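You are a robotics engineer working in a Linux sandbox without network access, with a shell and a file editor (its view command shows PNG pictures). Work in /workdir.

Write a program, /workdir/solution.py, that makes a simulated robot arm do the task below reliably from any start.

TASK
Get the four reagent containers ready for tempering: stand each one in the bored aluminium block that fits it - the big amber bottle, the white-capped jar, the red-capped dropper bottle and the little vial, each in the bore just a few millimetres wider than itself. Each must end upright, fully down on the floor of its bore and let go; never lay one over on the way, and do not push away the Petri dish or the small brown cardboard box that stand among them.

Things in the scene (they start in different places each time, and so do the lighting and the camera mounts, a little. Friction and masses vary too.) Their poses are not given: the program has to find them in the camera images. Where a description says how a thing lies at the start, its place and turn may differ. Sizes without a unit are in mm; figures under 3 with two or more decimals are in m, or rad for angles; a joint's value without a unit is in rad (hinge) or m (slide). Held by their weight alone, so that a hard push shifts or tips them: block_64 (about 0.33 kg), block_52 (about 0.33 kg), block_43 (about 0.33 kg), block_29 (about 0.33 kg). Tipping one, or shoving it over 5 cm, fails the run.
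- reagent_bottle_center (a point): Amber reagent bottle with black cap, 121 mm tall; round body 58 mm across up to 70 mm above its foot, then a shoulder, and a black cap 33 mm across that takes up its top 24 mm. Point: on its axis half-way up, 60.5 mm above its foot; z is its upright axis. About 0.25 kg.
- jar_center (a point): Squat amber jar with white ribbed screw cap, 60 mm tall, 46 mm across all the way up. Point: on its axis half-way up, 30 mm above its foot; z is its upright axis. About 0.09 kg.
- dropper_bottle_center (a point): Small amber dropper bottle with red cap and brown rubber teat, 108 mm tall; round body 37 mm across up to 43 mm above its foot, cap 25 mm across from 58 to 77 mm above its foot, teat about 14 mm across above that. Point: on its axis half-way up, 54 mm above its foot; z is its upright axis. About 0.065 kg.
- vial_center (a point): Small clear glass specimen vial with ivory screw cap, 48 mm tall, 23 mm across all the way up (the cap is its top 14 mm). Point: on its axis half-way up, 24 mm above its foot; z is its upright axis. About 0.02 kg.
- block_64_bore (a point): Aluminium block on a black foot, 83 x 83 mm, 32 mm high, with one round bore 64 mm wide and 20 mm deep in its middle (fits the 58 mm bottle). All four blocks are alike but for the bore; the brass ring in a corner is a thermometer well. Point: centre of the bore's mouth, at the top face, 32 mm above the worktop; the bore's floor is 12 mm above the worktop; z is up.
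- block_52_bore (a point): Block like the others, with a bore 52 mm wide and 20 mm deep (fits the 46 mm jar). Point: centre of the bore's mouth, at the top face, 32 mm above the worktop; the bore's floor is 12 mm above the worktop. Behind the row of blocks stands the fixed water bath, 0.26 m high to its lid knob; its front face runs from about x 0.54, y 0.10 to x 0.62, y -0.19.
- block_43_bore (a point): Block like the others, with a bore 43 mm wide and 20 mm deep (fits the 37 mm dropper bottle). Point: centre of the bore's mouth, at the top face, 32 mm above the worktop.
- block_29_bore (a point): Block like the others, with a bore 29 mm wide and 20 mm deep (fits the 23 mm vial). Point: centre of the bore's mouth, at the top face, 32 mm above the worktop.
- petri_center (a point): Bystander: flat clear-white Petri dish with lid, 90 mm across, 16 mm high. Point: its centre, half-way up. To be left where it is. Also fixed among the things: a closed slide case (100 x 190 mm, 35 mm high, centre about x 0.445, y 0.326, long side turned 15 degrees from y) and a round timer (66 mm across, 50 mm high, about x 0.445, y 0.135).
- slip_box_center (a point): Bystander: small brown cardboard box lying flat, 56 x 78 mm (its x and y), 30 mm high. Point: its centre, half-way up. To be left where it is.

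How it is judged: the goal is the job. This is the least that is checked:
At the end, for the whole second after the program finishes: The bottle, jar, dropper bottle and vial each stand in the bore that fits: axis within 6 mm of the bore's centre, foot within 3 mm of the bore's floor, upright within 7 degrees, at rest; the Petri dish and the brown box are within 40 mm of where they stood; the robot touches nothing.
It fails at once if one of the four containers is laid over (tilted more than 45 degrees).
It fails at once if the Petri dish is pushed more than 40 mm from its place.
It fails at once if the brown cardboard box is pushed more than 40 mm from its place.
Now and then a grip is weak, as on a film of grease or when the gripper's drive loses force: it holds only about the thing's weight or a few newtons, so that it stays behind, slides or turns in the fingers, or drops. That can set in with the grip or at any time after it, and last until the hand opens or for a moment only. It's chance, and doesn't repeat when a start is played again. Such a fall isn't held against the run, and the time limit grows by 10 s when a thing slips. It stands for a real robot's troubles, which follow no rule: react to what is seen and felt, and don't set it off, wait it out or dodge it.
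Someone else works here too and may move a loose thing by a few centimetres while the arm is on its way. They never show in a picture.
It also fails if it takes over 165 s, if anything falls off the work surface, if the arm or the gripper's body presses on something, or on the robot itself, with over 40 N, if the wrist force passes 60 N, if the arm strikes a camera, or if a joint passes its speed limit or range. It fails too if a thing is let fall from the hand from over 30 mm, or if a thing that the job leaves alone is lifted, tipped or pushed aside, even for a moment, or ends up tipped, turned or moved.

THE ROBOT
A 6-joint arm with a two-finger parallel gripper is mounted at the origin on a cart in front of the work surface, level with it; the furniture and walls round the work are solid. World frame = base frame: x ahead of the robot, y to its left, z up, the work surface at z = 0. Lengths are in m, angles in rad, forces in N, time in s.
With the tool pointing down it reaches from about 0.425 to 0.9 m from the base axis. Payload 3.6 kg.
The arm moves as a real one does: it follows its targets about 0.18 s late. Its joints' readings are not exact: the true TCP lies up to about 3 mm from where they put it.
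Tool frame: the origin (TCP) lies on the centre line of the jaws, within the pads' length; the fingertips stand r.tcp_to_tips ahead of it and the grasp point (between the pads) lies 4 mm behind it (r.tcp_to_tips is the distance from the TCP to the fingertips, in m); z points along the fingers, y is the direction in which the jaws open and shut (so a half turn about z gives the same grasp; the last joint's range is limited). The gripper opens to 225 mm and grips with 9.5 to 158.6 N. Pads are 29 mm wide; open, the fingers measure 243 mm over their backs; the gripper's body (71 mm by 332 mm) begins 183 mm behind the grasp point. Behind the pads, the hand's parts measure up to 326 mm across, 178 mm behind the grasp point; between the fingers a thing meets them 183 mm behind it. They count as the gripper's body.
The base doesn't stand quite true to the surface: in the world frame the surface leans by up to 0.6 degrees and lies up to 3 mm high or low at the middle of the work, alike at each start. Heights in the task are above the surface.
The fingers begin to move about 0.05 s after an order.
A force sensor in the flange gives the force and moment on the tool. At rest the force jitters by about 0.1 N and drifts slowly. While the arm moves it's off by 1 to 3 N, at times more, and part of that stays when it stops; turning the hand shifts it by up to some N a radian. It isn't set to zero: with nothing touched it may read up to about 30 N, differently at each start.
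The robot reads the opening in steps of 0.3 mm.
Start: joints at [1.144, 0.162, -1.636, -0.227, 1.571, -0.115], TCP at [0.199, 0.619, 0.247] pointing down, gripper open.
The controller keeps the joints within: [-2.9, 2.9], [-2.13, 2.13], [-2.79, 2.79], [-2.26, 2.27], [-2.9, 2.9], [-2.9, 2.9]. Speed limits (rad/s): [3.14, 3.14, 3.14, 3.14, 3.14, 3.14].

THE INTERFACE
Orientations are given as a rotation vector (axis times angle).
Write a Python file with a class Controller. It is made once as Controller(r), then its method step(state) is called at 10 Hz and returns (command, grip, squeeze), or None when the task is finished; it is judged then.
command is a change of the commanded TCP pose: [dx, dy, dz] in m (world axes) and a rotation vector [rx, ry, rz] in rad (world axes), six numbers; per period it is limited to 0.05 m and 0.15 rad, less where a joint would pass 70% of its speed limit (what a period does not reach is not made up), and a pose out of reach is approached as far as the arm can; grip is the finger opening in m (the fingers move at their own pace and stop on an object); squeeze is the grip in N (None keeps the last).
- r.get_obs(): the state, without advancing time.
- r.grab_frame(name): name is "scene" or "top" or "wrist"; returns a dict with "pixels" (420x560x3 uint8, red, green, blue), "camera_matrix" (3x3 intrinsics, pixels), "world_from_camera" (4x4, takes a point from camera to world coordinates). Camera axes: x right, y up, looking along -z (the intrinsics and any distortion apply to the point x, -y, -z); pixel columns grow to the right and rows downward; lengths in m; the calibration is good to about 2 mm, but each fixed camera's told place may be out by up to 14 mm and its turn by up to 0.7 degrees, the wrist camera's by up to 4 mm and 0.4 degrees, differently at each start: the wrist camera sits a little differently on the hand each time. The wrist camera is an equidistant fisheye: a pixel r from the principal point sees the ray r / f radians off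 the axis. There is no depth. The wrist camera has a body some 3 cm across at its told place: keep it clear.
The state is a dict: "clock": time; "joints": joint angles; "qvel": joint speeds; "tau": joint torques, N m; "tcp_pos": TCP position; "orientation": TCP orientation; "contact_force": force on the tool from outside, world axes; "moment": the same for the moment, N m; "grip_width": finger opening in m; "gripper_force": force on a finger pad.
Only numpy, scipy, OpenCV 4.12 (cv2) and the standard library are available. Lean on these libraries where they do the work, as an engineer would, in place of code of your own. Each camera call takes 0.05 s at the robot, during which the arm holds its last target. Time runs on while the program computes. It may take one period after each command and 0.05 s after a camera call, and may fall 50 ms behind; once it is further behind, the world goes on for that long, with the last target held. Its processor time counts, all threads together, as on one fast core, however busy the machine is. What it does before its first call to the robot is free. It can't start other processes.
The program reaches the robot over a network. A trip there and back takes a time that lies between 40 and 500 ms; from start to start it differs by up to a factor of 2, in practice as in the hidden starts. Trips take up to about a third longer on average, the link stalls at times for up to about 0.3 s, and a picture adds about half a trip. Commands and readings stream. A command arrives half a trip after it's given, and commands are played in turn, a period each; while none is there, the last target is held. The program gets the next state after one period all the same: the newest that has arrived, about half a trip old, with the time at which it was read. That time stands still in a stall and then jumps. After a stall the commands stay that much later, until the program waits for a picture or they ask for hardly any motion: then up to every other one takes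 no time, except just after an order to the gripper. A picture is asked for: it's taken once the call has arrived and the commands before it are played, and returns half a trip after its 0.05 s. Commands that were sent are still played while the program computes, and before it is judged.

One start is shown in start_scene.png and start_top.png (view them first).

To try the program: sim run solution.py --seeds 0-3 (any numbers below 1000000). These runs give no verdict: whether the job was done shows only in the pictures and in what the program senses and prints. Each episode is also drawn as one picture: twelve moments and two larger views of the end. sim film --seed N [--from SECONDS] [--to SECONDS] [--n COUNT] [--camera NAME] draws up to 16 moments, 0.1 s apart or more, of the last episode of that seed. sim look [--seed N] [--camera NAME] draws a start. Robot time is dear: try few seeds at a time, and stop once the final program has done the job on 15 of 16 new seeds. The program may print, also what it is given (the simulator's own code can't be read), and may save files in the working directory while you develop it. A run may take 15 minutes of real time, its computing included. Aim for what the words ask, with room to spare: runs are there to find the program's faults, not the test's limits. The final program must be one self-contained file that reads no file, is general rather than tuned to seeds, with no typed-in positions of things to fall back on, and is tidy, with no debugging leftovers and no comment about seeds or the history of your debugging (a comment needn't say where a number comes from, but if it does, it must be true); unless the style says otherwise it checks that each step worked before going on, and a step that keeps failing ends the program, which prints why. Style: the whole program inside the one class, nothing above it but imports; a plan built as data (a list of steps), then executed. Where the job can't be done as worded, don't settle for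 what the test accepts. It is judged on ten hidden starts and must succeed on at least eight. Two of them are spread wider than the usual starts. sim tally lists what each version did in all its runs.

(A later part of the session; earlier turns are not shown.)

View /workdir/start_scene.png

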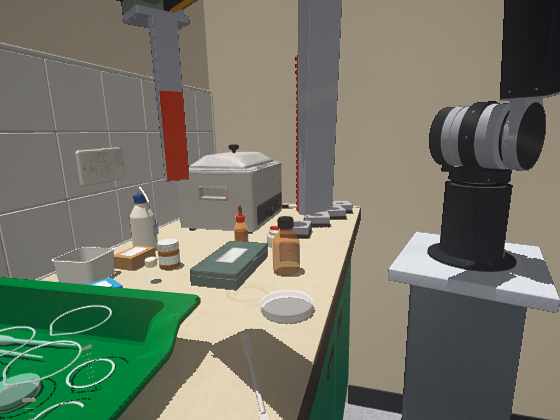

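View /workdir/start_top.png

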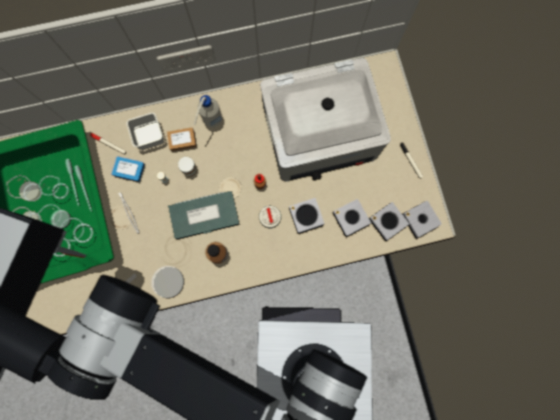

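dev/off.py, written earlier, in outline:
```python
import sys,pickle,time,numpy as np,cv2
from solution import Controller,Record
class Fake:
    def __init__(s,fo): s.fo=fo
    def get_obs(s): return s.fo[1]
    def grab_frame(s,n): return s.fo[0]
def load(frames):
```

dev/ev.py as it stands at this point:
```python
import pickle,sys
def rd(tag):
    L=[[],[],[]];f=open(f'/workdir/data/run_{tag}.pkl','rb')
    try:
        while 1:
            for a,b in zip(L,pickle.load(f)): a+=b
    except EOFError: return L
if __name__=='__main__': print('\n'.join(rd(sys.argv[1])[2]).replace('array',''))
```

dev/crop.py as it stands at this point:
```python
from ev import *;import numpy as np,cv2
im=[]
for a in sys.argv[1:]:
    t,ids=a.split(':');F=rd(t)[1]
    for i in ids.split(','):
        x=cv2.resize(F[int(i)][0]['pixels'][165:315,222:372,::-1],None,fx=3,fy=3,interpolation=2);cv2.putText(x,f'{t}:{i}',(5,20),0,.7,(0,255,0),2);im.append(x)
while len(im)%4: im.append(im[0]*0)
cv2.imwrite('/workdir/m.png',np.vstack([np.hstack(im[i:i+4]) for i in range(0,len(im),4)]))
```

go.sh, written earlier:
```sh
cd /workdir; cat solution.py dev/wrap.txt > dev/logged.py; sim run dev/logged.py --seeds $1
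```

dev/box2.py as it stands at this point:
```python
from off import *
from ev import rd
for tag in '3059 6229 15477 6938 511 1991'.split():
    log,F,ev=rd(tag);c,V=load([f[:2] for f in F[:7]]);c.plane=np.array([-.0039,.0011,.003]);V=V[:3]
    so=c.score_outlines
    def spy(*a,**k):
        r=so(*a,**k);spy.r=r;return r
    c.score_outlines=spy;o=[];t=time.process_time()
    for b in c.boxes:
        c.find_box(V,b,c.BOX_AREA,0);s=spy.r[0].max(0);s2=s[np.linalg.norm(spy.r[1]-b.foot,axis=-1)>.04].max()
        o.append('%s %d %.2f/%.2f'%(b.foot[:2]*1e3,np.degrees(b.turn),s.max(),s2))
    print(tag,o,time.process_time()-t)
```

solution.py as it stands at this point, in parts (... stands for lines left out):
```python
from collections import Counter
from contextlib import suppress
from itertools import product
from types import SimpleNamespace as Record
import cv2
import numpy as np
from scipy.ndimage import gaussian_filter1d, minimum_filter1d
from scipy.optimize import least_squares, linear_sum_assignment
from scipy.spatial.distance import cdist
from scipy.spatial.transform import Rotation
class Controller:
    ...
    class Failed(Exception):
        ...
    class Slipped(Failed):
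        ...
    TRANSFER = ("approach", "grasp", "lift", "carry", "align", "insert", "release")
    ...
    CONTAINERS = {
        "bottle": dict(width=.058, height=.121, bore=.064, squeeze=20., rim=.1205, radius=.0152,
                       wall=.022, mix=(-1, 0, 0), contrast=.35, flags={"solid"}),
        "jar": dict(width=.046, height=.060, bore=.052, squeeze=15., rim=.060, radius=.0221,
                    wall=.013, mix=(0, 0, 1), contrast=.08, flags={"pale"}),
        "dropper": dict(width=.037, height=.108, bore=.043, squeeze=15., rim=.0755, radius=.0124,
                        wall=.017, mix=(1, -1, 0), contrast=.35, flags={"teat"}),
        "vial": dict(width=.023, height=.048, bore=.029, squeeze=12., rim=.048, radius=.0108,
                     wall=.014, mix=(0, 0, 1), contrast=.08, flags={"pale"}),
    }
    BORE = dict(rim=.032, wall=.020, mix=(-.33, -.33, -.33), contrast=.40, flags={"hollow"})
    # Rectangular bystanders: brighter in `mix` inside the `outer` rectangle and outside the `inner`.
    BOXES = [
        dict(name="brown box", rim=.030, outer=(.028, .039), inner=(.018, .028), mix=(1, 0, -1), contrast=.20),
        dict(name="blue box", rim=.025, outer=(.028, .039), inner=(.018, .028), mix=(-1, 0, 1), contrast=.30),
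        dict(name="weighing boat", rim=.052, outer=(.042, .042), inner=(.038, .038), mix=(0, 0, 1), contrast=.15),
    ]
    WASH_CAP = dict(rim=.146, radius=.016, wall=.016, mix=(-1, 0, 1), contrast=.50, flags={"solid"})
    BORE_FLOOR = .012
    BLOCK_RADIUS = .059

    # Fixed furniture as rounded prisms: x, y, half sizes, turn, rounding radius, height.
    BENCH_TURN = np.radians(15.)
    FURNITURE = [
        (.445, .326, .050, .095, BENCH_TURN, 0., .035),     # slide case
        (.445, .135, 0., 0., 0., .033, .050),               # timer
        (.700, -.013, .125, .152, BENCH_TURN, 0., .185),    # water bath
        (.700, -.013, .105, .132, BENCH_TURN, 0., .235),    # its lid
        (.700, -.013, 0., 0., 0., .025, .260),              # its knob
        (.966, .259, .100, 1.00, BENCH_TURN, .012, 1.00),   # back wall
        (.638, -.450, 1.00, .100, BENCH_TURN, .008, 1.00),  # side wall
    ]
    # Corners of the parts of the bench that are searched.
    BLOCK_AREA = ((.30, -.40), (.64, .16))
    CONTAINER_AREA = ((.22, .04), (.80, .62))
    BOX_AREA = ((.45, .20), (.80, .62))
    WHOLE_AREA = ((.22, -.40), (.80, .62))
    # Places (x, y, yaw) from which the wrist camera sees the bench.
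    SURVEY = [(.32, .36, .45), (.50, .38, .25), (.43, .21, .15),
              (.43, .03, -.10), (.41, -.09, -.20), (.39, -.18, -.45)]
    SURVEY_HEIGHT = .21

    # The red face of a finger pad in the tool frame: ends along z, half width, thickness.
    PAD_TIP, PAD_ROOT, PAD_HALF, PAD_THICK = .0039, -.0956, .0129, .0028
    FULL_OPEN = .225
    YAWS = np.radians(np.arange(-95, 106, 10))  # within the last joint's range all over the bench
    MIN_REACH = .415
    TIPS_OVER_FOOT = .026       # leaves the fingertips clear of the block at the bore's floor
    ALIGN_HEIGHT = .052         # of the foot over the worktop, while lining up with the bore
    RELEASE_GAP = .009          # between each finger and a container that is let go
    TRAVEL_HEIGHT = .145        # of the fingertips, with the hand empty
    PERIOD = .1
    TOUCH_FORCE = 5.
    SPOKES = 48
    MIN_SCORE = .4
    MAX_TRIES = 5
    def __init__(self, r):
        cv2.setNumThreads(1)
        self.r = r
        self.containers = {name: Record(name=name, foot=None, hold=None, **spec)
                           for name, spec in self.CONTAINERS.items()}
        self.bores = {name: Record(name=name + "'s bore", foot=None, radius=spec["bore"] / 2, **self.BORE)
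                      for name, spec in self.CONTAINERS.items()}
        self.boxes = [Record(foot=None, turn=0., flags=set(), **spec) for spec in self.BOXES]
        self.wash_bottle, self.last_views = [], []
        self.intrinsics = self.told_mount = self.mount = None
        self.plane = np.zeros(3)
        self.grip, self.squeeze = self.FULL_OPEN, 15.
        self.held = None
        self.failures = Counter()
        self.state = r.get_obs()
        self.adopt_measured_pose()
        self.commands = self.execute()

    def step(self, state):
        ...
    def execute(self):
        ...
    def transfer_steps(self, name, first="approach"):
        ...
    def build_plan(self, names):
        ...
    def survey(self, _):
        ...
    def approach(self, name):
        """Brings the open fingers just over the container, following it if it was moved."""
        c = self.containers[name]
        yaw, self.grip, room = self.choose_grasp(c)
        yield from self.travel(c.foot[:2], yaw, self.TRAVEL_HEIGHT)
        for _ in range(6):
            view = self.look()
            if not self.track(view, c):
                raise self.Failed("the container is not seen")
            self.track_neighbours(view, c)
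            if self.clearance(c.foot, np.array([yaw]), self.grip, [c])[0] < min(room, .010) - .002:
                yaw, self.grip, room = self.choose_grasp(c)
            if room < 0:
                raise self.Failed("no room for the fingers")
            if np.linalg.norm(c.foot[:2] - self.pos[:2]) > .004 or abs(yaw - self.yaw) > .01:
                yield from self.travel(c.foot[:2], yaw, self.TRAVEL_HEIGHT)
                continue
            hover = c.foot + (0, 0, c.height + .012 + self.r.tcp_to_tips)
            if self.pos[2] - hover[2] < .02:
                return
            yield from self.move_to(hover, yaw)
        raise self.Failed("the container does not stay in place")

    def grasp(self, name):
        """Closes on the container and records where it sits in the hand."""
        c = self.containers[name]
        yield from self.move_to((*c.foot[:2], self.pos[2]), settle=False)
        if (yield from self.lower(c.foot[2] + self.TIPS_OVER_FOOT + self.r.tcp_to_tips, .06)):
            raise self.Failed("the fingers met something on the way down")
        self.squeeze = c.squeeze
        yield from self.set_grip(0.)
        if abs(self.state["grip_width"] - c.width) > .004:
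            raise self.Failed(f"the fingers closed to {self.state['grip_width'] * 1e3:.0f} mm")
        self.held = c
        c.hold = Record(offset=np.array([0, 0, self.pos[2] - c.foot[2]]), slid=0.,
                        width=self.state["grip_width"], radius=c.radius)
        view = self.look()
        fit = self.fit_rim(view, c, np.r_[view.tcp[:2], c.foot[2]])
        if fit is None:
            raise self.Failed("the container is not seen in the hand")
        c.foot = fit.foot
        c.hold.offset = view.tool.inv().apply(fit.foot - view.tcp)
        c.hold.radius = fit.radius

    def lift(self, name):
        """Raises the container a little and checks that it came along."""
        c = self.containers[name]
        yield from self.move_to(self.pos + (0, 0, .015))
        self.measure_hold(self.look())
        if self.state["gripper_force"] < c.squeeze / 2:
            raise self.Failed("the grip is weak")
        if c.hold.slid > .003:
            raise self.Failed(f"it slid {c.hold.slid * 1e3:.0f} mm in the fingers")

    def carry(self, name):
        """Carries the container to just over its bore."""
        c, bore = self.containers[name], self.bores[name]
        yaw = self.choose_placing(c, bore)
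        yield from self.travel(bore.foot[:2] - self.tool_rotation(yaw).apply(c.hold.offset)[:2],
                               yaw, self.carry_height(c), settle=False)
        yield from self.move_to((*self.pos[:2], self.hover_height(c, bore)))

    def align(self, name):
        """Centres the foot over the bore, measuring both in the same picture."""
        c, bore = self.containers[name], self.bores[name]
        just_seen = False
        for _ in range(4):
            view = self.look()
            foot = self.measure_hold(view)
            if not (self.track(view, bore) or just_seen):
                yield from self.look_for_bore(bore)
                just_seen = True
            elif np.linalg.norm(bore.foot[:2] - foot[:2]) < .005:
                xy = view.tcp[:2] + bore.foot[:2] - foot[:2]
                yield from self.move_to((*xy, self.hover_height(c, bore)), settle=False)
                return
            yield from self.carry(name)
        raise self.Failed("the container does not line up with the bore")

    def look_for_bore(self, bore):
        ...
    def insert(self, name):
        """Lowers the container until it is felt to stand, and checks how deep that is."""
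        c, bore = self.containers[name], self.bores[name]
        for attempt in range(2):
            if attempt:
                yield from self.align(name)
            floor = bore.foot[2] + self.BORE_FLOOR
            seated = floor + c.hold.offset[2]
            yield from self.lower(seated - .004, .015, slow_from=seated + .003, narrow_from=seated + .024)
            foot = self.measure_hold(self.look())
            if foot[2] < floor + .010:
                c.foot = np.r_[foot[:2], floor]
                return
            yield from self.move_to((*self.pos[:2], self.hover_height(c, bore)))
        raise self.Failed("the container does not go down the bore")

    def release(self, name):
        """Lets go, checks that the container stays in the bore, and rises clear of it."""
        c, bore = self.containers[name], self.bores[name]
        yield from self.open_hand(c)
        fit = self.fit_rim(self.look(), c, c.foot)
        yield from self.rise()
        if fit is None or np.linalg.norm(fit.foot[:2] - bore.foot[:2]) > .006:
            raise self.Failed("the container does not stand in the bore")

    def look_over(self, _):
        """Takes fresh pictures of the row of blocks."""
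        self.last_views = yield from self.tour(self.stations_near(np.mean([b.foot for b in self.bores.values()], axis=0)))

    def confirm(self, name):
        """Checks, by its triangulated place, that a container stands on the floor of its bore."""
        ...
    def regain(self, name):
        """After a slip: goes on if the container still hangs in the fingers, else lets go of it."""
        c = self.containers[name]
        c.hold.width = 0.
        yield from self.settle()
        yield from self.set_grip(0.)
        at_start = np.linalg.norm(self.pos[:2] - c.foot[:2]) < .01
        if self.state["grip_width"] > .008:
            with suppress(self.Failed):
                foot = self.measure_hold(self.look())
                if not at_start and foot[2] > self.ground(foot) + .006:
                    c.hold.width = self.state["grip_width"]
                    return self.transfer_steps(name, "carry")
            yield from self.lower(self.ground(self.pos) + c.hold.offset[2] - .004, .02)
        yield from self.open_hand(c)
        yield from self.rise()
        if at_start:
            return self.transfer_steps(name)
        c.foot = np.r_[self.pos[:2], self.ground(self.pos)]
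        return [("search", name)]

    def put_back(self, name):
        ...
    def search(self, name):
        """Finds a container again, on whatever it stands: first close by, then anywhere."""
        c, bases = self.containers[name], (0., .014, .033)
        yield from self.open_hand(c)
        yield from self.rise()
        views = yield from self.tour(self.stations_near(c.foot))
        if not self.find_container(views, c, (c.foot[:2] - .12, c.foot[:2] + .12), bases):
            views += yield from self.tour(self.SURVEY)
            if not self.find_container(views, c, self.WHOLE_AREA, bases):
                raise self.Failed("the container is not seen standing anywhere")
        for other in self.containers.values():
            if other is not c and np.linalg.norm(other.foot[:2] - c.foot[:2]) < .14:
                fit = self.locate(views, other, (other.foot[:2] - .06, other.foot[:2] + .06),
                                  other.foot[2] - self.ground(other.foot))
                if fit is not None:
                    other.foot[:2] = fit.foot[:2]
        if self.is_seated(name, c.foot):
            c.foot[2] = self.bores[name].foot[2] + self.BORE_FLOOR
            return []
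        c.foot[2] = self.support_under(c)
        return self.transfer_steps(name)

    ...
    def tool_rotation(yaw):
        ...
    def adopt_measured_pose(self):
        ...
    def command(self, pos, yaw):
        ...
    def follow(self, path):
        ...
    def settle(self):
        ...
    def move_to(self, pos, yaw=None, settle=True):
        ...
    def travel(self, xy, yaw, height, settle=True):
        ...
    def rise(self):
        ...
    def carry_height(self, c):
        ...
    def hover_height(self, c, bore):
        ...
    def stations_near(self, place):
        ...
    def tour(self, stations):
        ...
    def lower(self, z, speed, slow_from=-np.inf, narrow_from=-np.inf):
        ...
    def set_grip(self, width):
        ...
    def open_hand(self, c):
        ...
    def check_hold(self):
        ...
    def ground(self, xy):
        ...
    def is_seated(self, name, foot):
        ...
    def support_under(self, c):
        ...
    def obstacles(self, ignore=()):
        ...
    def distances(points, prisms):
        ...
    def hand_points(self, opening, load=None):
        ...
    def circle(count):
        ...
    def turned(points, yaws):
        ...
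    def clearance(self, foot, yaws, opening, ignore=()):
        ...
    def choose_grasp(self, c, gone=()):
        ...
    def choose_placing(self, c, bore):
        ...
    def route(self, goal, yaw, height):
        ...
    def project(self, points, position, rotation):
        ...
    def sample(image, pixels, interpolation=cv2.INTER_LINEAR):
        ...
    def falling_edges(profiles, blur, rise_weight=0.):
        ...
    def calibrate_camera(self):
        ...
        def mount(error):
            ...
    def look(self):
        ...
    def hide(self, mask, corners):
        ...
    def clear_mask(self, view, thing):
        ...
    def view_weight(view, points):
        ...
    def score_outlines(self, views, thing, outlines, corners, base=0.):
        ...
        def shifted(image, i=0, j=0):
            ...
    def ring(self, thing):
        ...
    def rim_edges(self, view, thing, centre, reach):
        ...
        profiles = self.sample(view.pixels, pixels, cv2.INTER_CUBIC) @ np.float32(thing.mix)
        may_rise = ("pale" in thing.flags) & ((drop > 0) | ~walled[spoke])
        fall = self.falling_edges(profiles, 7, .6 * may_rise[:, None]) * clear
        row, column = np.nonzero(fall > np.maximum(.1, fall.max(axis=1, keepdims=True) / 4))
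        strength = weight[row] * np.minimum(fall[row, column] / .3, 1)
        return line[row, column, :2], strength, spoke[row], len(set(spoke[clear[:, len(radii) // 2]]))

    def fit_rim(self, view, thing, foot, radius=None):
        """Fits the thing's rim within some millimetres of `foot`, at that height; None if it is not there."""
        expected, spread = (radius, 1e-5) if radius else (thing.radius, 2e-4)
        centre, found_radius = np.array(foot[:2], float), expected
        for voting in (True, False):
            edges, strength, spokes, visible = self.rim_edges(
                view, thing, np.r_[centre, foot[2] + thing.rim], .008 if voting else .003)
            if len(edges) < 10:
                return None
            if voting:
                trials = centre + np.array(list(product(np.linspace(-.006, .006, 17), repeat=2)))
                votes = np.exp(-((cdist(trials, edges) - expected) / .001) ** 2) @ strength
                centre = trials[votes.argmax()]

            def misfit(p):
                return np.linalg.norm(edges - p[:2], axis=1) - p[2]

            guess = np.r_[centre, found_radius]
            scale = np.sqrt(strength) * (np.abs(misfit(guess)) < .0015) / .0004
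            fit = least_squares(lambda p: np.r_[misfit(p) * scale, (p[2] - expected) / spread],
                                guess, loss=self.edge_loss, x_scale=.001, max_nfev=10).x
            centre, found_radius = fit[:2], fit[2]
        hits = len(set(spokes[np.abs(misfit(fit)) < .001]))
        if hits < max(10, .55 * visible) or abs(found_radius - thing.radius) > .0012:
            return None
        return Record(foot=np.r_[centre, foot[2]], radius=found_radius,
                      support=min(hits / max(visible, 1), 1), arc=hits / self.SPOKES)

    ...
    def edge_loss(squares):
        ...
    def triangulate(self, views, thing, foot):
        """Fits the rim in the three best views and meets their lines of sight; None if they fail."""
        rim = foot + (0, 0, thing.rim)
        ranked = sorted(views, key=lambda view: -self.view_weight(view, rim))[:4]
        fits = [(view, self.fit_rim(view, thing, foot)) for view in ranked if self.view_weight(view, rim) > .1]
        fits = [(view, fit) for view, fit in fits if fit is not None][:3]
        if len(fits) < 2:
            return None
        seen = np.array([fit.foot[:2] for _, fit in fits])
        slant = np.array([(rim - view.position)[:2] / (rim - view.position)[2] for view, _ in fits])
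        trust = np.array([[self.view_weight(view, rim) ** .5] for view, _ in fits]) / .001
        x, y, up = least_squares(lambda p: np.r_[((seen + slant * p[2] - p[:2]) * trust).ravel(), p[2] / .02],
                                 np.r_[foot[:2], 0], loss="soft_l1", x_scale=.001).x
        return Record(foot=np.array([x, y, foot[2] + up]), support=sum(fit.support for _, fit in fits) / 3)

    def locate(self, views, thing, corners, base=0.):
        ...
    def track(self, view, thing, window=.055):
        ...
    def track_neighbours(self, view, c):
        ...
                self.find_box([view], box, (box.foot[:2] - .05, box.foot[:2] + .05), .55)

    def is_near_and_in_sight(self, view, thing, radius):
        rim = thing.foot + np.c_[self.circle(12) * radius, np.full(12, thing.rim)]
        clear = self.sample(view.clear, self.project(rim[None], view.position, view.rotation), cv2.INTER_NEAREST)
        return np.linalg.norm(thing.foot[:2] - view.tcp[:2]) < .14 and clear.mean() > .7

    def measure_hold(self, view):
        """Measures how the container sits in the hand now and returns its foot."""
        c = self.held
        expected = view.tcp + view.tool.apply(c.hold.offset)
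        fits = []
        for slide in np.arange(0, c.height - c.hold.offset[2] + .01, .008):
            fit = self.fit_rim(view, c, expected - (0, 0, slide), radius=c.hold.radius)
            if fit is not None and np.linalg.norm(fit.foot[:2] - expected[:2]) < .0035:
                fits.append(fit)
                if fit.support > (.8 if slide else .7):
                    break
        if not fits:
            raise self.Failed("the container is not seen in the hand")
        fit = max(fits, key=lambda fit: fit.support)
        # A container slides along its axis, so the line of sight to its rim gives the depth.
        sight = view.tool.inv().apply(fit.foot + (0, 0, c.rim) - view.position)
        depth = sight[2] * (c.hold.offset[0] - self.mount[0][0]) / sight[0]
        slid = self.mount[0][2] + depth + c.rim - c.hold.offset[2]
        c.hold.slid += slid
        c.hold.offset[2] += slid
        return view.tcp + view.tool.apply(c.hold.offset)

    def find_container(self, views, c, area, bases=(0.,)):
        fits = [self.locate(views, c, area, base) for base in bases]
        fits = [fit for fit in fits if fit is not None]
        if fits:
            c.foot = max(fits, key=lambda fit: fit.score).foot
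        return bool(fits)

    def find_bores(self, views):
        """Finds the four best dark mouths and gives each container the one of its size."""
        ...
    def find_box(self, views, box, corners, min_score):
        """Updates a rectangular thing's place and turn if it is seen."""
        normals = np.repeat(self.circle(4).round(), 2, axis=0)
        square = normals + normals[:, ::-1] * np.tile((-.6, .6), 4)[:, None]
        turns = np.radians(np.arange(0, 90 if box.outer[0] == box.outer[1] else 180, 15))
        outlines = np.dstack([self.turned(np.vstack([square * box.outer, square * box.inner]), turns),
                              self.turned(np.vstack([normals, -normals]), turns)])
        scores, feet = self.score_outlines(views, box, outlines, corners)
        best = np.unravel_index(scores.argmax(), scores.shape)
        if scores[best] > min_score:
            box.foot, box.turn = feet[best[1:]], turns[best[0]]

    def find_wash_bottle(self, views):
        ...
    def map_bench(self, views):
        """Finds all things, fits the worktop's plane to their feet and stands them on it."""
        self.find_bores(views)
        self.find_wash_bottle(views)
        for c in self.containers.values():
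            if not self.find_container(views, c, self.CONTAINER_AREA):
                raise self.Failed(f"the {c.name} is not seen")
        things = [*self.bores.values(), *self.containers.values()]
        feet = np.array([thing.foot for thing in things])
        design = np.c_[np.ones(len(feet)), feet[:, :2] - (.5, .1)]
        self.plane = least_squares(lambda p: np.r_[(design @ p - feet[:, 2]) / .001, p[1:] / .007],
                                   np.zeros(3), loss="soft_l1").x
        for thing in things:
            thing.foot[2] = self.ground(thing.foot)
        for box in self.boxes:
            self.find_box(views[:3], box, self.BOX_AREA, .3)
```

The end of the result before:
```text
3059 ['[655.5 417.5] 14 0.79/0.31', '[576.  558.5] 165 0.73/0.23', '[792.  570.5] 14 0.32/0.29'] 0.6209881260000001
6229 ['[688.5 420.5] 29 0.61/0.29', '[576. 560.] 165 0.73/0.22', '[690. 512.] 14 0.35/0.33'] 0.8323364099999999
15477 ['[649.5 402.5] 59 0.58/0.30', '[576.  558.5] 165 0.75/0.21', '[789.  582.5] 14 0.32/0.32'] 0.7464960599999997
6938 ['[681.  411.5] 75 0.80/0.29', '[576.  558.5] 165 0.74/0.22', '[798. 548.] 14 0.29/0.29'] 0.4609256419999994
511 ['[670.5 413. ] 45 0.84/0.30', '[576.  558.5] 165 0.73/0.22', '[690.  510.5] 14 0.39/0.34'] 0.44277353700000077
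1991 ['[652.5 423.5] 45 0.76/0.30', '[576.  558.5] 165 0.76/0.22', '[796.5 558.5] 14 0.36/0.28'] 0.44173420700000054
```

```bash
cd /workdir; cat > dev/box3.py <<'E'
from off import *
from ev import rd
D=[]
for tag in '3059 6229 15477 6938 511 1991'.split():
    log,F,ev=rd(tag);c,V=load([f[:2] for f in F[:4]]);c.plane=np.array([-.0039,.0011,.003]);D.append((c,V))
for mix,con,h,sg,fl in[((-1,0,1),.1,.041,1,''),((-1,0,1),.1,.043,1,''),((0,0,-1),.2,.037,1,''),((0,0,-1),.2,.039,1,''),((0,0,-1),.2,.041,1,''),((-1,0,0),.2,.039,1,'pale'),((-1.5,0,1),.15,.039,1,'')]:
  o=[]
  for c,V in D:
    b=Record(rim=.052,mix=mix,contrast=con,flags={fl})
    n=np.repeat(c.circle(4).round(),4,axis=0);sq=n+n[:,::-1]*np.tile((-.6,-.2,.2,.6),4)[:,None];T=np.radians(np.arange(0,90,15))
    s,f=c.score_outlines(V,b,np.dstack([c.turned(sq*h,T),c.turned(n*sg,T)]),((.5,.3),(.76,.6)));s=s.max(0)
    d=np.linalg.norm(f[...,:2]-(.69,.511),axis=-1);o.append('%.2f/%.2f'%(s[d<.01].max(),s[d>.03].max()))
  print(mix,h,fl,o)
E
python3 dev/box3.py
```

```text
(-1, 0, 1) 0.041  ['0.42/0.43', '0.28/0.44', '0.35/0.44', '0.33/0.44', '0.34/0.44', '0.18/0.44']
(-1, 0, 1) 0.043  ['0.39/0.37', '0.27/0.39', '0.36/0.38', '0.34/0.38', '0.32/0.42', '0.19/0.38']
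(0, 0, -1) 0.037  ['0.35/0.40', '0.31/0.34', '0.35/0.40', '0.34/0.42', '0.37/0.40', '0.31/0.39']
(0, 0, -1) 0.039  ['0.38/0.37', '0.40/0.37', '0.40/0.39', '0.39/0.43', '0.43/0.44', '0.33/0.33']
(0, 0, -1) 0.041  ['0.50/0.33', '0.38/0.36', '0.44/0.34', '0.46/0.45', '0.51/0.37', '0.45/0.40']
(-1, 0, 0) 0.039 pale ['0.43/0.45', '0.42/0.45', '0.42/0.45', '0.41/0.49', '0.48/0.40', '0.36/0.45']
(-1.5, 0, 1) 0.039  ['0.38/0.47', '0.36/0.47', '0.40/0.48', '0.39/0.46', '0.41/0.47', '0.31/0.47']
```

```bash
cd /workdir; python3 - <<'E'
exec(open('dev/ed.py').read())
cut('        dict(name="weighing boat"','    ]\n    WASH_CAP','')
rep("np.arange(0, 90 if box.outer[0] == box.outer[1] else 180, 15)","np.arange(0, 180, 15)")
rep("self.find_box(views[:3], box, self.BOX_AREA, .3)","self.find_box(views, box, self.CONTAINER_AREA, self.MIN_SCORE)")
rep("    BOX_AREA = ((.45, .20), (.80, .62))\n","")
save()
E
time sh dev/go.sh 5,15,16,20,24,12,14,21
```

```text
seed 5: ran (88.13 s, 1.86 s of it while the program computed)
  peaks (forces smoothed over 0.04 s; joint_speed as a share of its limit): {'wrist_N': 18.59, 'joint_speed': 0.44}
  printed:
    Done after 86.5 s: all four containers stand in their bores.
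    tag 3059 plane [-3.9  0.1  2.5]
seed 15: ran (98.18 s, 1.57 s of it while the program computed)
  peaks (forces smoothed over 0.04 s; joint_speed as a share of its limit): {'wrist_N': 20.23, 'joint_speed': 0.47}
  printed:
    73.1 s: lift (dropper) failed: the grip is weak
    Done after 96.6 s: all four containers stand in their bores.
    tag 3058 plane [-4.   0.8  2.8]
seed 16: ran (109.57 s, 1.52 s of it while the program computed)
  peaks (forces smoothed over 0.04 s; joint_speed as a share of its limit): {'wrist_N': 28.91, 'joint_speed': 0.37}; upsets: ['reagent_bottle was moved 20 mm at 2.7 s']
  printed:
    18.8 s: lift (jar) failed: the grip is weak
    65.3 s: lift (bottle) failed: it slid 10 mm in the fingers
    Done after 108.0 s: all four containers stand in their bores.
    tag 7547 plane [-4.3 -1.7  4.8]
seed 20: ran (98.98 s, 1.92 s of it while the program computed)
  peaks (forces smoothed over 0.04 s; joint_speed as a share of its limit): {'wrist_N': 19.55, 'joint_speed': 0.53}; upsets: ['reagent_bottle was moved 26 mm at 3.2 s']
  printed:
    57.2 s: lift (vial) failed: the grip is weak
    Done after 97.4 s: all four containers stand in their bores.
    tag 14707 plane [-2.8  1.9  2.8]
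seed 24: ran (134.09 s, 0.88 s of it while the program computed)
  peaks (forces smoothed over 0.04 s; joint_speed as a share of its limit): {'wrist_N': 22.76, 'joint_speed': 0.51}; upsets: ['reagent_bottle was moved 35 mm at 2.9 s']
  printed:
    37.4 s: lift (vial) failed: the container is not seen in the hand
    52.2 s: align (vial) failed: the container is not seen in the hand
    71.2 s: align (vial) failed: the container is not seen in the hand
    84.4 s: lift (vial) failed: the container is not seen in the hand
    99.1 s: align (vial) failed: the container is not seen in the hand
    112.5 s: lift (vial) failed: the container is not seen in the hand
    121.5 s: lift (vial) failed: the container is not seen in the hand
    130.5 s: lift (vial) failed: the grip is weak
    Giving up: lift (vial) keeps failing.
    tag 2630 plane [-4.1 -1.   4.7]
seed 12: ran (96.09 s, 3.59 s of it while the program computed)
  peaks (forces smoothed over 0.04 s; joint_speed as a share of its limit): {'wrist_N': 27.3, 'joint_speed': 0.43}
  printed:
    Done after 94.5 s: all four containers stand in their bores.
    tag 5338 plane [-4.2  3.7  1.8]
seed 14: ran (96.2 s, 1.27 s of it while the program computed)
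  peaks (forces smoothed over 0.04 s; joint_speed as a share of its limit): {'wrist_N': 19.47, 'joint_speed': 0.47}
  printed:
    85.6 s: confirm (dropper) failed: the container is not seated
    Done after 94.7 s: all four containers stand in their bores.
    tag 8523 plane [-3.7  4.3  2.5]
seed 21: ran (88.1 s, 3.57 s of it while the program computed)
  peaks (forces smoothed over 0.04 s; joint_speed as a share of its limit): {'wrist_N': 22.52, 'joint_speed': 0.43}
  printed:
    Done after 86.5 s: all four containers stand in their bores.
    tag 8445 plane [-4.1 -6.   4.1]
seed 5 drawn, picture: /workdir/pics/film_22_5.png
seed 12 drawn, picture: /workdir/pics/film_22_12.png
seed 14 drawn, picture: /workdir/pics/film_22_14.png
seed 15 drawn, picture: /workdir/pics/film_22_15.png
seed 16 drawn, picture: /workdir/pics/film_22_16.png
seed 20 drawn, picture: /workdir/pics/film_22_20.png
seed 21 drawn, picture: /workdir/pics/film_22_21.png
seed 24 drawn, picture: /workdir/pics/film_22_24.png
8 run

real	14m0.007s
user	0m0.048s
sys	0m0.037s
```

```bash
cd /workdir; python3 dev/ev.py 2630 | sed -n '/approach vial/,$p' | head -50 | cut -c1-120; python3 dev/ev.py 8523 | sed -n '/look_over/,$p' | head -30| cut -c1-120; python3 dev/crop.py 2630:12,13,14,15,16,17,18,19,20,21,22,23
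```

View /workdir/m.png

```text
29.6 #12 approach vial
33.2 #13     fit vial (([340.5, 326.4,  -2.8]), 'd', ([ 0.5, -0.1,  0. ]), 'r-0.21 s1.00')
34.6 #14     fit vial (([340.7, 326.1,  -2.8]), 'd', ([ 0.2, -0.4,  0. ]), 'r0.05 s1.00')
34.6 #14 grasp vial
36.5 #15     fit vial (([346.7, 330.5,  -2.8]), 'd', ([5.8, 4.1, 0. ]), 'r0.25 s0.89')
36.5 #15 lift vial
37.4 #16     fit vial (([340.5, 326.1,  11.7]), 'd', ([-5.9, -4.1,  0. ]), 'r0.25 s0.89')
37.4 #16     fit vial None
37.4 #16     fit vial None
37.4 #16 put_back vial
40.5 #16 approach vial
41.2 #17     fit vial (([341.8, 327.2,  -2.8]), 'd', ([-4.9, -3.2,  0. ]), 'r-0.14 s1.00')
42.4 #18     fit vial (([341.8, 327.2,  -2.8]), 'd', ([ 0., -0.,  0.]), 'r-0.16 s1.00')
43.7 #19     fit vial (([341.8, 326.9,  -2.8]), 'd', ([-0. , -0.3,  0. ]), 'r0.01 s1.00')
43.7 #19 grasp vial
45.6 #20     fit vial (([341.8, 327.7,  -2.8]), 'd', ([0.1, 0.3, 0. ]), 'r0.06 s0.88')
45.6 #20 lift vial
46.6 #21     fit vial (([348.1, 330.5,  11.7]), 'd', ([6.4, 3.3, 0. ]), 'r0.06 s0.80')
46.6 #21     fit vial (([339. , 326. ,   3.7]), 'd', ([-2.6, -1.2,  0. ]), 'r0.06 s0.84')
46.6 #21     hold [341.7 327.2  11.9] [ 0.1 -0.2 34.4] slid -0.2
46.6 #21 carry vial
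52.2 #21 align vial
52.2 #22     fit vial (([ 521. , -222.4,   47.3]), 'd', ([4.3, 4.6, 0. ]), 'r0.06 s0.59')
52.2 #22     fit vial None
52.2 #22     fit vial None
52.2 #22 put_back vial
61.1 #22 approach vial
61.5 #23     fit vial (([343.1, 329.2,  -2.8]), 'd', ([1.3, 1.5, 0. ]), 'r-0.19 s0.98')
62.9 #24     fit vial (([343.1, 328.8,  -2.8]), 'd', ([ 0. , -0.4,  0. ]), 'r0.05 s1.00')
62.9 #24 grasp vial
64.8 #25     fit vial (([343.2, 329.4,  -2.8]), 'd', ([-0.1,  0.4,  0. ]), 'r-0.03 s0.91')
64.8 #25 lift vial
65.7 #26     fit vial (([346.7, 333.9,  11.7]), 'd', ([3.8, 4.8, 0. ]), 'r-0.03 s0.56')
65.7 #26     fit vial (([340.9, 328.1,   3.7]), 'd', ([-2., -1.,  0.]), 'r-0.03 s0.70')
65.7 #26     fit vial None
65.7 #26     hold [342.9 329.1   9.9] [-0.  -0.4 36.3] slid 1.8
65.7 #26 carry vial
71.2 #26 align vial
71.2 #27     fit vial None
71.2 #27     fit vial None
71.2 #27     fit vial None
71.2 #27 put_back vial
79.8 #27 approach vial
80.1 #28     fit vial (([343.8, 330.7,  -2.8]), 'd', ([0.6, 1.3, 0. ]), 'r-0.24 s0.94')
81.6 #29     fit vial (([344. , 330.1,  -2.8]), 'd', ([ 0.2, -0.6,  0. ]), 'r-0.01 s1.00')
81.6 #29 grasp vial
83.5 #30     fit vial (([350.5, 334.1,  -2.8]), 'd', ([6.4, 3.7, 0. ]), 'r0.13 s0.86')
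83.5 #30 lift vial
84.4 #31     fit vial (([343.6, 330.1,  11.7]), 'd', ([-6.6, -3.7,  0. ]), 'r0.13 s0.83')
84.4 #31     fit vial None
79.0 #33 look_over None
85.6 #36 confirm bottle
85.6 #36     fit bottle (([ 541.7, -195.7,    7.8]), 'd', ([-0.1,  1.3,  0. ]), 'r0.58 s0.92')
85.6 #36     fit bottle (([ 542.5, -195.4,    7.8]), 'd', ([0.8, 1.6, 0. ]), 'r0.23 s0.98')
85.6 #36     fit bottle (([ 543.8, -195.6,    7.8]), 'd', ([2. , 1.4, 0. ]), 'r-0.22 s0.96')
85.6 #36 confirm jar
85.6 #36     fit jar (([ 413.6, -201. ,    7.2]), 'd', ([0.4, 0.2, 0. ]), 'r0.13 s0.92')
85.6 #36     fit jar (([ 413.9, -200.7,    7.2]), 'd', ([0.8, 0.5, 0. ]), 'r-0.24 s1.00')
85.6 #36     fit jar (([ 415. , -201.4,    7.2]), 'd', ([ 1.8, -0.2,  0. ]), 'r-0.21 s1.00')
85.6 #36 confirm dropper
85.6 #36     fit dropper (([427.3,   4.9,   7.8]), 'd', ([-0.3,  0.1,  0. ]), 'r0.45 s1.00')
85.6 #36     fit dropper (([425.8,   5. ,   7.8]), 'd', ([-1.8,  0.2,  0. ]), 'r0.54 s1.00')
85.6 #36     fit dropper (([432.3,  -3.8,   7.8]), 'd', ([ 4.7, -8.7,  0. ]), 'r-0.00 s0.92')
85.6 #36 search dropper
90.2 #39     fit dropper (([424.5,   5.1,  -4.2]), 'd', ([-0. , -1.2,  0. ]), 'r0.65 s0.97')
90.2 #39     fit dropper (([423.5,   8.4,  -4.2]), 'd', ([-1.1,  2. ,  0. ]), 'r0.57 s0.92')
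90.2 #39     fit dropper (([423.5,  12.4,  -4.2]), 'd', ([-1. ,  6.1,  0. ]), 'r0.17 s0.79')
90.2 #39     fit dropper (([427.7,   4.9,   9.8]), 'd', ([1.6, 0.1, 0. ]), 'r0.38 s0.97')
90.2 #39     fit dropper (([426.2,   4.3,   9.8]), 'd', ([ 0.2, -0.5,  0. ]), 'r0.44 s0.95')
90.2 #39     fit dropper (([425.2,   3.7,   9.8]), 'd', ([-0.8, -1.1,  0. ]), 'r0.05 s0.89')
90.2 #39     fit vial (([ 422.3, -102.2,    7.5]), 'd', ([ 6.3, -2.8,  0. ]), 'r0.13 s0.83')
90.2 #39     fit vial (([418. , -99. ,   7.5]), 'd', ([2. , 0.5, 0. ]), 'r-0.66 s0.98')
90.2 #39     fit vial (([415.4, -98.6,   7.5]), 'd', ([-0.6,  0.9,  0. ]), 'r-0.12 s0.98')
90.2 #39 look_over None
94.7 #42 confirm bottle
94.7 #42     fit bottle (([ 542.5, -195.7,    7.8]), 'd', ([0.7, 1.3, 0. ]), 'r0.51 s0.98')
94.7 #42     fit bottle (([ 541.5, -195.7,    7.8]), 'd', ([-0.3,  1.3,  0. ]), 'r0.51 s0.90')
94.7 #42     fit bottle (([ 543.8, -195.5,    7.8]), 'd', ([2. , 1.5, 0. ]), 'r0.01 s0.94')
94.7 #42 confirm jar
94.7 #42     fit jar (([ 413.3, -201.3,    7.2]), 'd', ([ 0.1, -0.1,  0. ]), 'r0.24 s1.00')
```

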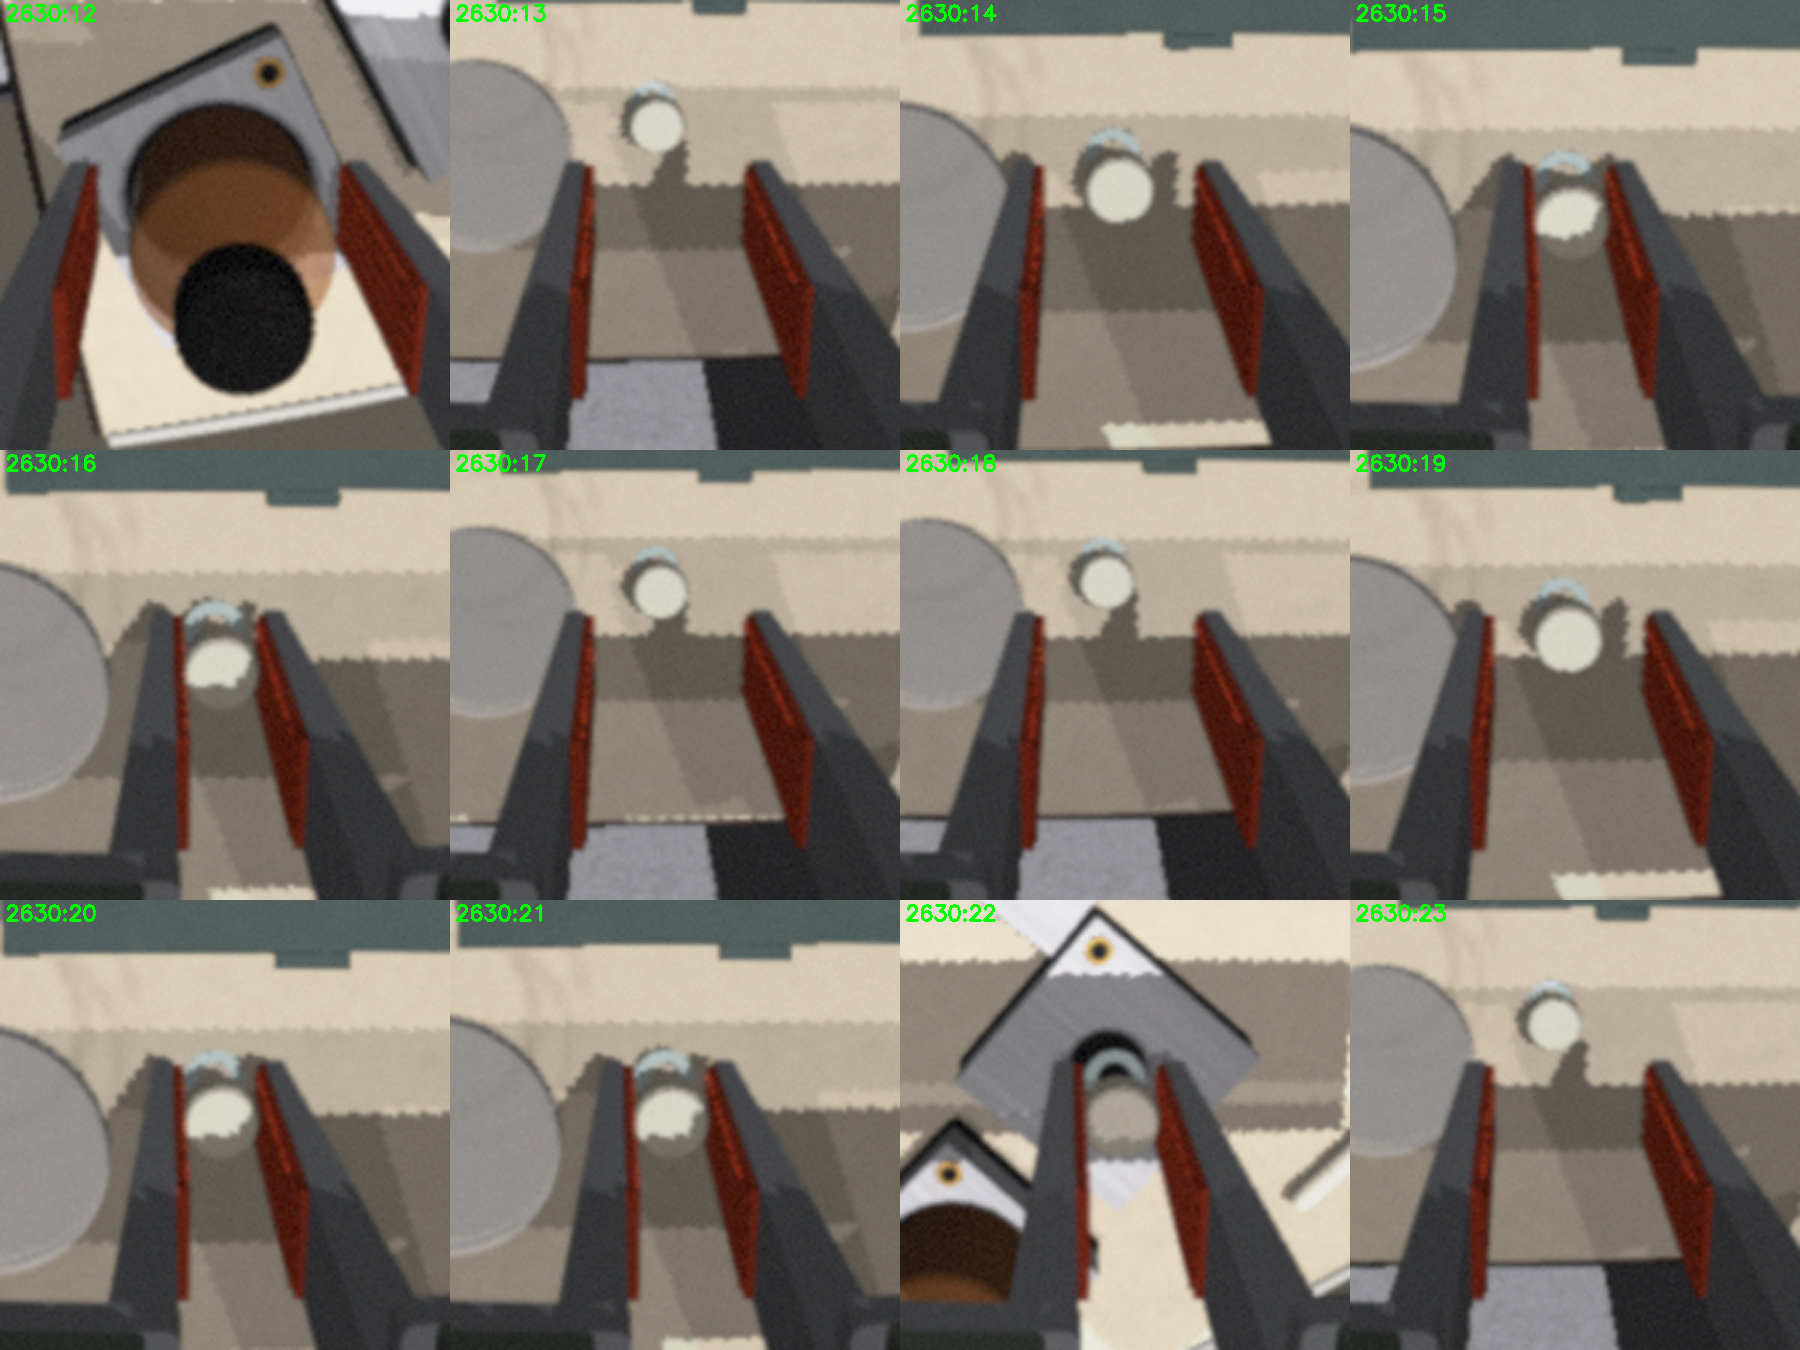

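```bash
cd /workdir; python3 - <<'E'
exec(open('dev/ed.py').read())
rep('''    def fit_rim(self, view, thing, foot, radius=None):
        """Fits the thing's rim within some millimetres of `foot`, at that height; None if it is not there."""''','''    def fit_rim(self, view, thing, foot, reach=.006, radius=None):
        """Fits the thing's rim within `reach` of `foot`, at that height; None if it is not there."""''')
rep(".008 if voting else .003)","reach + .002 if voting else .003)")
cut("                trials = centre + np.array(list(product(np.linspace(-.006","\n            def misfit(p):",'''                shifts = np.array(list(product(np.linspace(-1, 1, 15), repeat=2)))
                votes = np.exp(-((cdist(centre + reach * shifts, edges) - expected) / .001) ** 2) @ strength
                centre = centre + reach * shifts[np.argmax(votes * (1 - .25 * np.sum(shifts ** 2, axis=1)))]
''')
rep('np.r_[foot[:2], 0], loss="soft_l1"','np.r_[foot[:2], 0], loss="cauchy"')
cut("        view = self.look()\n        fit = self.fit_rim(view, c, np.r_[view.tcp","    def lift(",'''        view = self.look()
        fit = self.fit_rim(view, c, np.r_[view.tcp[:2], c.foot[2]], reach=.002)
        if fit is not None:
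            c.foot, c.hold.radius = fit.foot, fit.radius
        c.hold.offset = view.tool.inv().apply(c.foot - view.tcp)

''')
cut("    def measure_hold(","    def find_container",'''    def measure_hold(self, view):
        """Measures how far the container has slid along its axis in the hand and returns its foot.

        Shadows can spoil the rim, so it takes a clear fit to show that anything has changed.
        """
        c = self.held
        expected = view.tcp + view.tool.apply(c.hold.offset)
        best, best_support = None, .7
        for slide in sorted(np.arange(-.024, c.height, .004).round(3), key=abs):
            if -.004 <= c.hold.slid + slide <= c.height - self.TIPS_OVER_FOOT:
                fit = self.fit_rim(view, c, expected - (0, 0, slide), reach=.001, radius=c.hold.radius)
                support = 0 if fit is None else fit.support + .2 * (slide == 0)
                if support > best_support:
                    best, best_support = fit, support
                if best_support > .95:
                    break
        if best is not None:
            # The rim lies where its line of sight meets the container's axis.
            sight = view.tool.inv().apply(best.foot + (0, 0, c.rim) - view.position)
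            depth = sight[2] * (c.hold.offset[0] - self.mount[0][0]) / sight[0]
            slid = self.mount[0][2] + depth + c.rim - c.hold.offset[2]
            c.hold.slid += slid
            c.hold.offset[2] += slid
        return view.tcp + view.tool.apply(c.hold.offset)

''')
rep("if c.hold.slid > .003:","if c.hold.slid > .004:")
rep("            yield from self.lower(seated - .004, .015, slow_from=seated + .003, narrow_from=seated + .024)",
"            deepest = floor + self.TIPS_OVER_FOOT + self.r.tcp_to_tips - .004\n            yield from self.lower(deepest, .015, slow_from=seated + .003, narrow_from=seated + .024)")
cut("        fit = self.fit_rim(self.look(), c, c.foot)\n","    def look_over",'''        fit = self.fit_rim(self.look(), c, c.foot, reach=.003)
        yield from self.rise()
        fit = fit or self.fit_rim(self.look(), c, c.foot, reach=.003)
        if fit is None or not self.is_seated(name, fit.foot):
            raise self.Failed("the container does not stand in the bore")

''')
rep("        c, bore = self.containers[name], self.bores[name]\n        yield from self.open_hand(c)","        c = self.containers[name]\n        yield from self.open_hand(c)")
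cut("        if self.state[\"grip_width\"] > .008:","        yield from self.open_hand(c)\n        yield from self.rise()\n        if at_start",'''        if self.state["grip_width"] > .008:
            slid_before = c.hold.slid
            foot = self.measure_hold(self.look())
            if c.hold.slid > slid_before + .004 and not at_start and foot[2] > self.ground(foot) + .006:
                c.hold.width = self.state["grip_width"]
                return self.transfer_steps(name, "carry")
            yield from self.lower(self.ground(self.pos) + c.hold.offset[2] - .004, .02)
''')
rep('''            if not self.track(view, c):
                raise self.Failed("the container is not seen")
            self.track_n''','''            if not (self.track(view, c) or c.just_found):
                raise self.Failed("the container is not seen")
            self.track_n''')
rep("foot=None, hold=None,","foot=None, hold=None, just_found=False,")
rep("        c.foot[2] = self.support_under(c)\n","        c.foot[2], c.just_found = self.support_under(c), True\n")
rep('''        yield from self.move_to((*c.foot[:2], self.pos[2]), settle=False)
        if (yield''','''        c.just_found = False
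        yield from self.move_to((*c.foot[:2], self.pos[2]), settle=False)
        if (yield''')
save()
E
cat > dev/hold.py <<'E'
from off import *
from ev import rd
import glob
tags=sys.argv[1:] or [f.split('_')[-1][:-4] for f in glob.glob('/workdir/data/run_*.pkl')]
for tag in tags:
    log,F,ev=rd(tag);c,V=load([f[:2] for f in F]);V=[None]+V;o=[];t=0
    for i,(f,ob,cur,held) in enumerate(F):
        if not held: continue
        v=V[i];th=c.held=c.containers[held[0]]
        if cur[0]=='grasp':
            th.hold=Record(offset=held[1].copy(),slid=0.,radius=th.radius)
            fit=c.fit_rim(v,th,v.tcp-(0,0,held[1][2]),reach=.002)
            if fit: th.hold.offset=v.tool.inv().apply(fit.foot-v.tcp);th.hold.radius=fit.radius
            o.append('\n   %s x%.1f y%.1f %s:'%(th.name,*(th.hold.offset[:2]*1e3),fit and '%.2f'%fit.support))
        else:
            t0=time.process_time();c.measure_hold(v);t=max(t,time.process_time()-t0);o.append('%s %.1f'%(cur[0][0],th.hold.slid*1e3))
    print(tag,'%.2f'%t,' '.join(o))
E
python3 dev/hold.py
```

```text
511 0.02 
   jar x0.1 y-0.4 0.92: l 0.1 a 0.4 i -0.0 
   bottle x0.6 y-0.4 0.98: l 0.3 a 0.1 a 0.3 c 0.1 i -0.4 
   vial x0.1 y-0.6 0.79: l 0.5 a 0.3 i 0.5 
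   dropper x0.6 y-0.3 0.92: l 0.1 a 0.7 i 0.9
3059 0.01 
   vial x-0.4 y-0.2 0.81: l 0.4 a 0.0 i 0.2 
   bottle x-0.2 y-0.3 0.95: l 0.0 a 2.1 i 2.6 
   dropper x-0.2 y-0.4 0.94: l 0.2 a 0.3 i 0.7 
   jar x-0.1 y-0.1 0.92: l 0.3 a -0.5 i -0.2
1991 0.02 
   bottle x0.6 y0.0 0.92: l 0.2 a 0.0 i -0.9 
   vial x0.1 y0.0 0.71: 
   vial x-0.3 y-0.1 0.79: 
   vial x-0.1 y-0.0 0.82: l 0.1 a 0.1 i 0.6 
   jar x0.3 y-0.3 0.94: l 0.0 a -0.2 i -0.0 
   dropper x1.6 y-0.1 0.92: l 0.1 a 0.1 i 0.5
3058 0.08 
   jar x0.1 y-0.3 0.95: l -0.3 a -0.5 i -3.6 
   vial x0.0 y-0.1 0.89: l 0.2 a 0.2 i 0.5 
   bottle x0.4 y-0.3 0.96: l 0.3 a 0.3 i 1.0 
   dropper x0.4 y0.1 0.92: l 11.7 
   dropper x0.5 y0.1 0.92: l 0.4 a -0.3 i -0.0
15477 0.01 
   bottle x0.4 y-0.1 0.95: l 0.2 a 0.3 i -0.6 
   dropper x0.3 y-0.2 0.92: l 0.0 a 0.3 i -0.1 
   jar x0.2 y-0.3 0.94: l 0.1 a 0.3 i -2.9 
   vial x-0.4 y-0.3 0.88: l 0.2 a 0.2 i 0.1
8445 0.01 
   jar x0.1 y-0.1 0.97: l 0.1 a 0.4 i 0.6 
   bottle x-0.0 y0.2 0.98: l 0.3 a 0.3 i 1.0 
   dropper x-0.0 y-0.3 0.95: l -0.1 a -0.3 i -0.6 
   vial x-0.0 y-0.4 0.84: l -0.1 a -0.3 i -0.1
6229 0.01 
   dropper x0.4 y0.1 1.00: l 0.2 a 1.1 i -0.7 
   bottle x0.3 y-0.2 0.96: l 0.2 a 0.2 i -0.3 
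   vial x-0.4 y-0.0 0.81: l 0.3 a 0.4 i 0.4 
   jar x-0.3 y-0.4 0.97: l 0.3 a 0.4 i 0.5
2630 0.08 
   bottle x0.2 y0.2 0.97: l 0.2 a 0.3 i -0.9 
   vial x0.0 y-0.1 0.80: l 0.4 
   vial x0.3 y-0.3 0.88: l 0.1 a 0.1 
   vial x0.2 y-0.4 0.91: l 0.8 a 0.2 
   vial x0.0 y-0.1 0.89: l -0.1 
   vial x0.4 y-0.3 0.85: l 0.0 a -1.1 
   vial x0.2 y-0.3 0.85: l 0.2 
   vial x0.3 y-0.0 0.86: l 0.4 
   vial x0.1 y-0.1 0.83: l 12.0
5338 0.01 
   bottle x0.3 y-0.2 0.94: l 0.3 a 0.1 i -0.6 
   dropper x-0.2 y-0.2 0.97: l 0.2 a -0.1 i -0.3 
   vial x-0.1 y-0.0 0.82: l -0.0 a 0.3 i 0.3 
   jar x0.0 y-0.2 0.92: l 0.2 a 0.1 i 0.6
8523 0.07 
   jar x-0.7 y-0.2 0.92: l 0.2 a 0.2 i 0.2 
   bottle x-0.2 y-0.2 0.92: l 0.4 a 0.3 i -0.1 
   vial x0.1 y-0.3 0.79: l -0.3 a -1.1 i -1.1 
   dropper x0.2 y-0.2 0.94: l -0.2 a 0.1 i 0.5
14707 0.07 
   bottle x0.5 y-0.2 0.94: l 0.3 a 0.2 i -0.8 
   dropper x-0.2 y-0.2 0.89: l 0.1 a -0.2 i 0.4 
   vial x-0.3 y-0.2 0.91: l 10.7 
   vial x0.2 y-0.2 0.88: l 0.0 a 0.5 i -1.8 
   jar x0.2 y-0.6 0.95: l -0.0 a -0.0 i -0.4
7547 0.43 
   jar x-0.4 y-0.1 0.92: l 11.2 
   jar x-0.1 y-0.3 0.97: l 0.3 a 0.5 i 0.1 
   dropper x-0.1 y-0.4 0.92: l 0.7 a 1.1 i 0.6 
   bottle x0.0 y-0.2 0.85: l 10.4 
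   bottle x-0.0 y-0.2 0.79: l 0.6 a 1.0 i 0.8 
   vial x0.1 y-0.0 0.76: l 0.0 a -1.0 i -1.5
6938 0.12 
   dropper x0.0 y0.0 0.92: l 9.9 
   dropper x-0.0 y0.1 0.92: l 0.1 a 0.7 i -0.7 
   jar x0.2 y-0.4 0.97: l 0.1 a 0.1 i 0.2 
   vial x-0.2 y-0.2 0.84: l 0.3 a -0.2 i -2.3 
   bottle x0.4 y0.0 0.96: l 0.3 a 0.1 i 1.0
```

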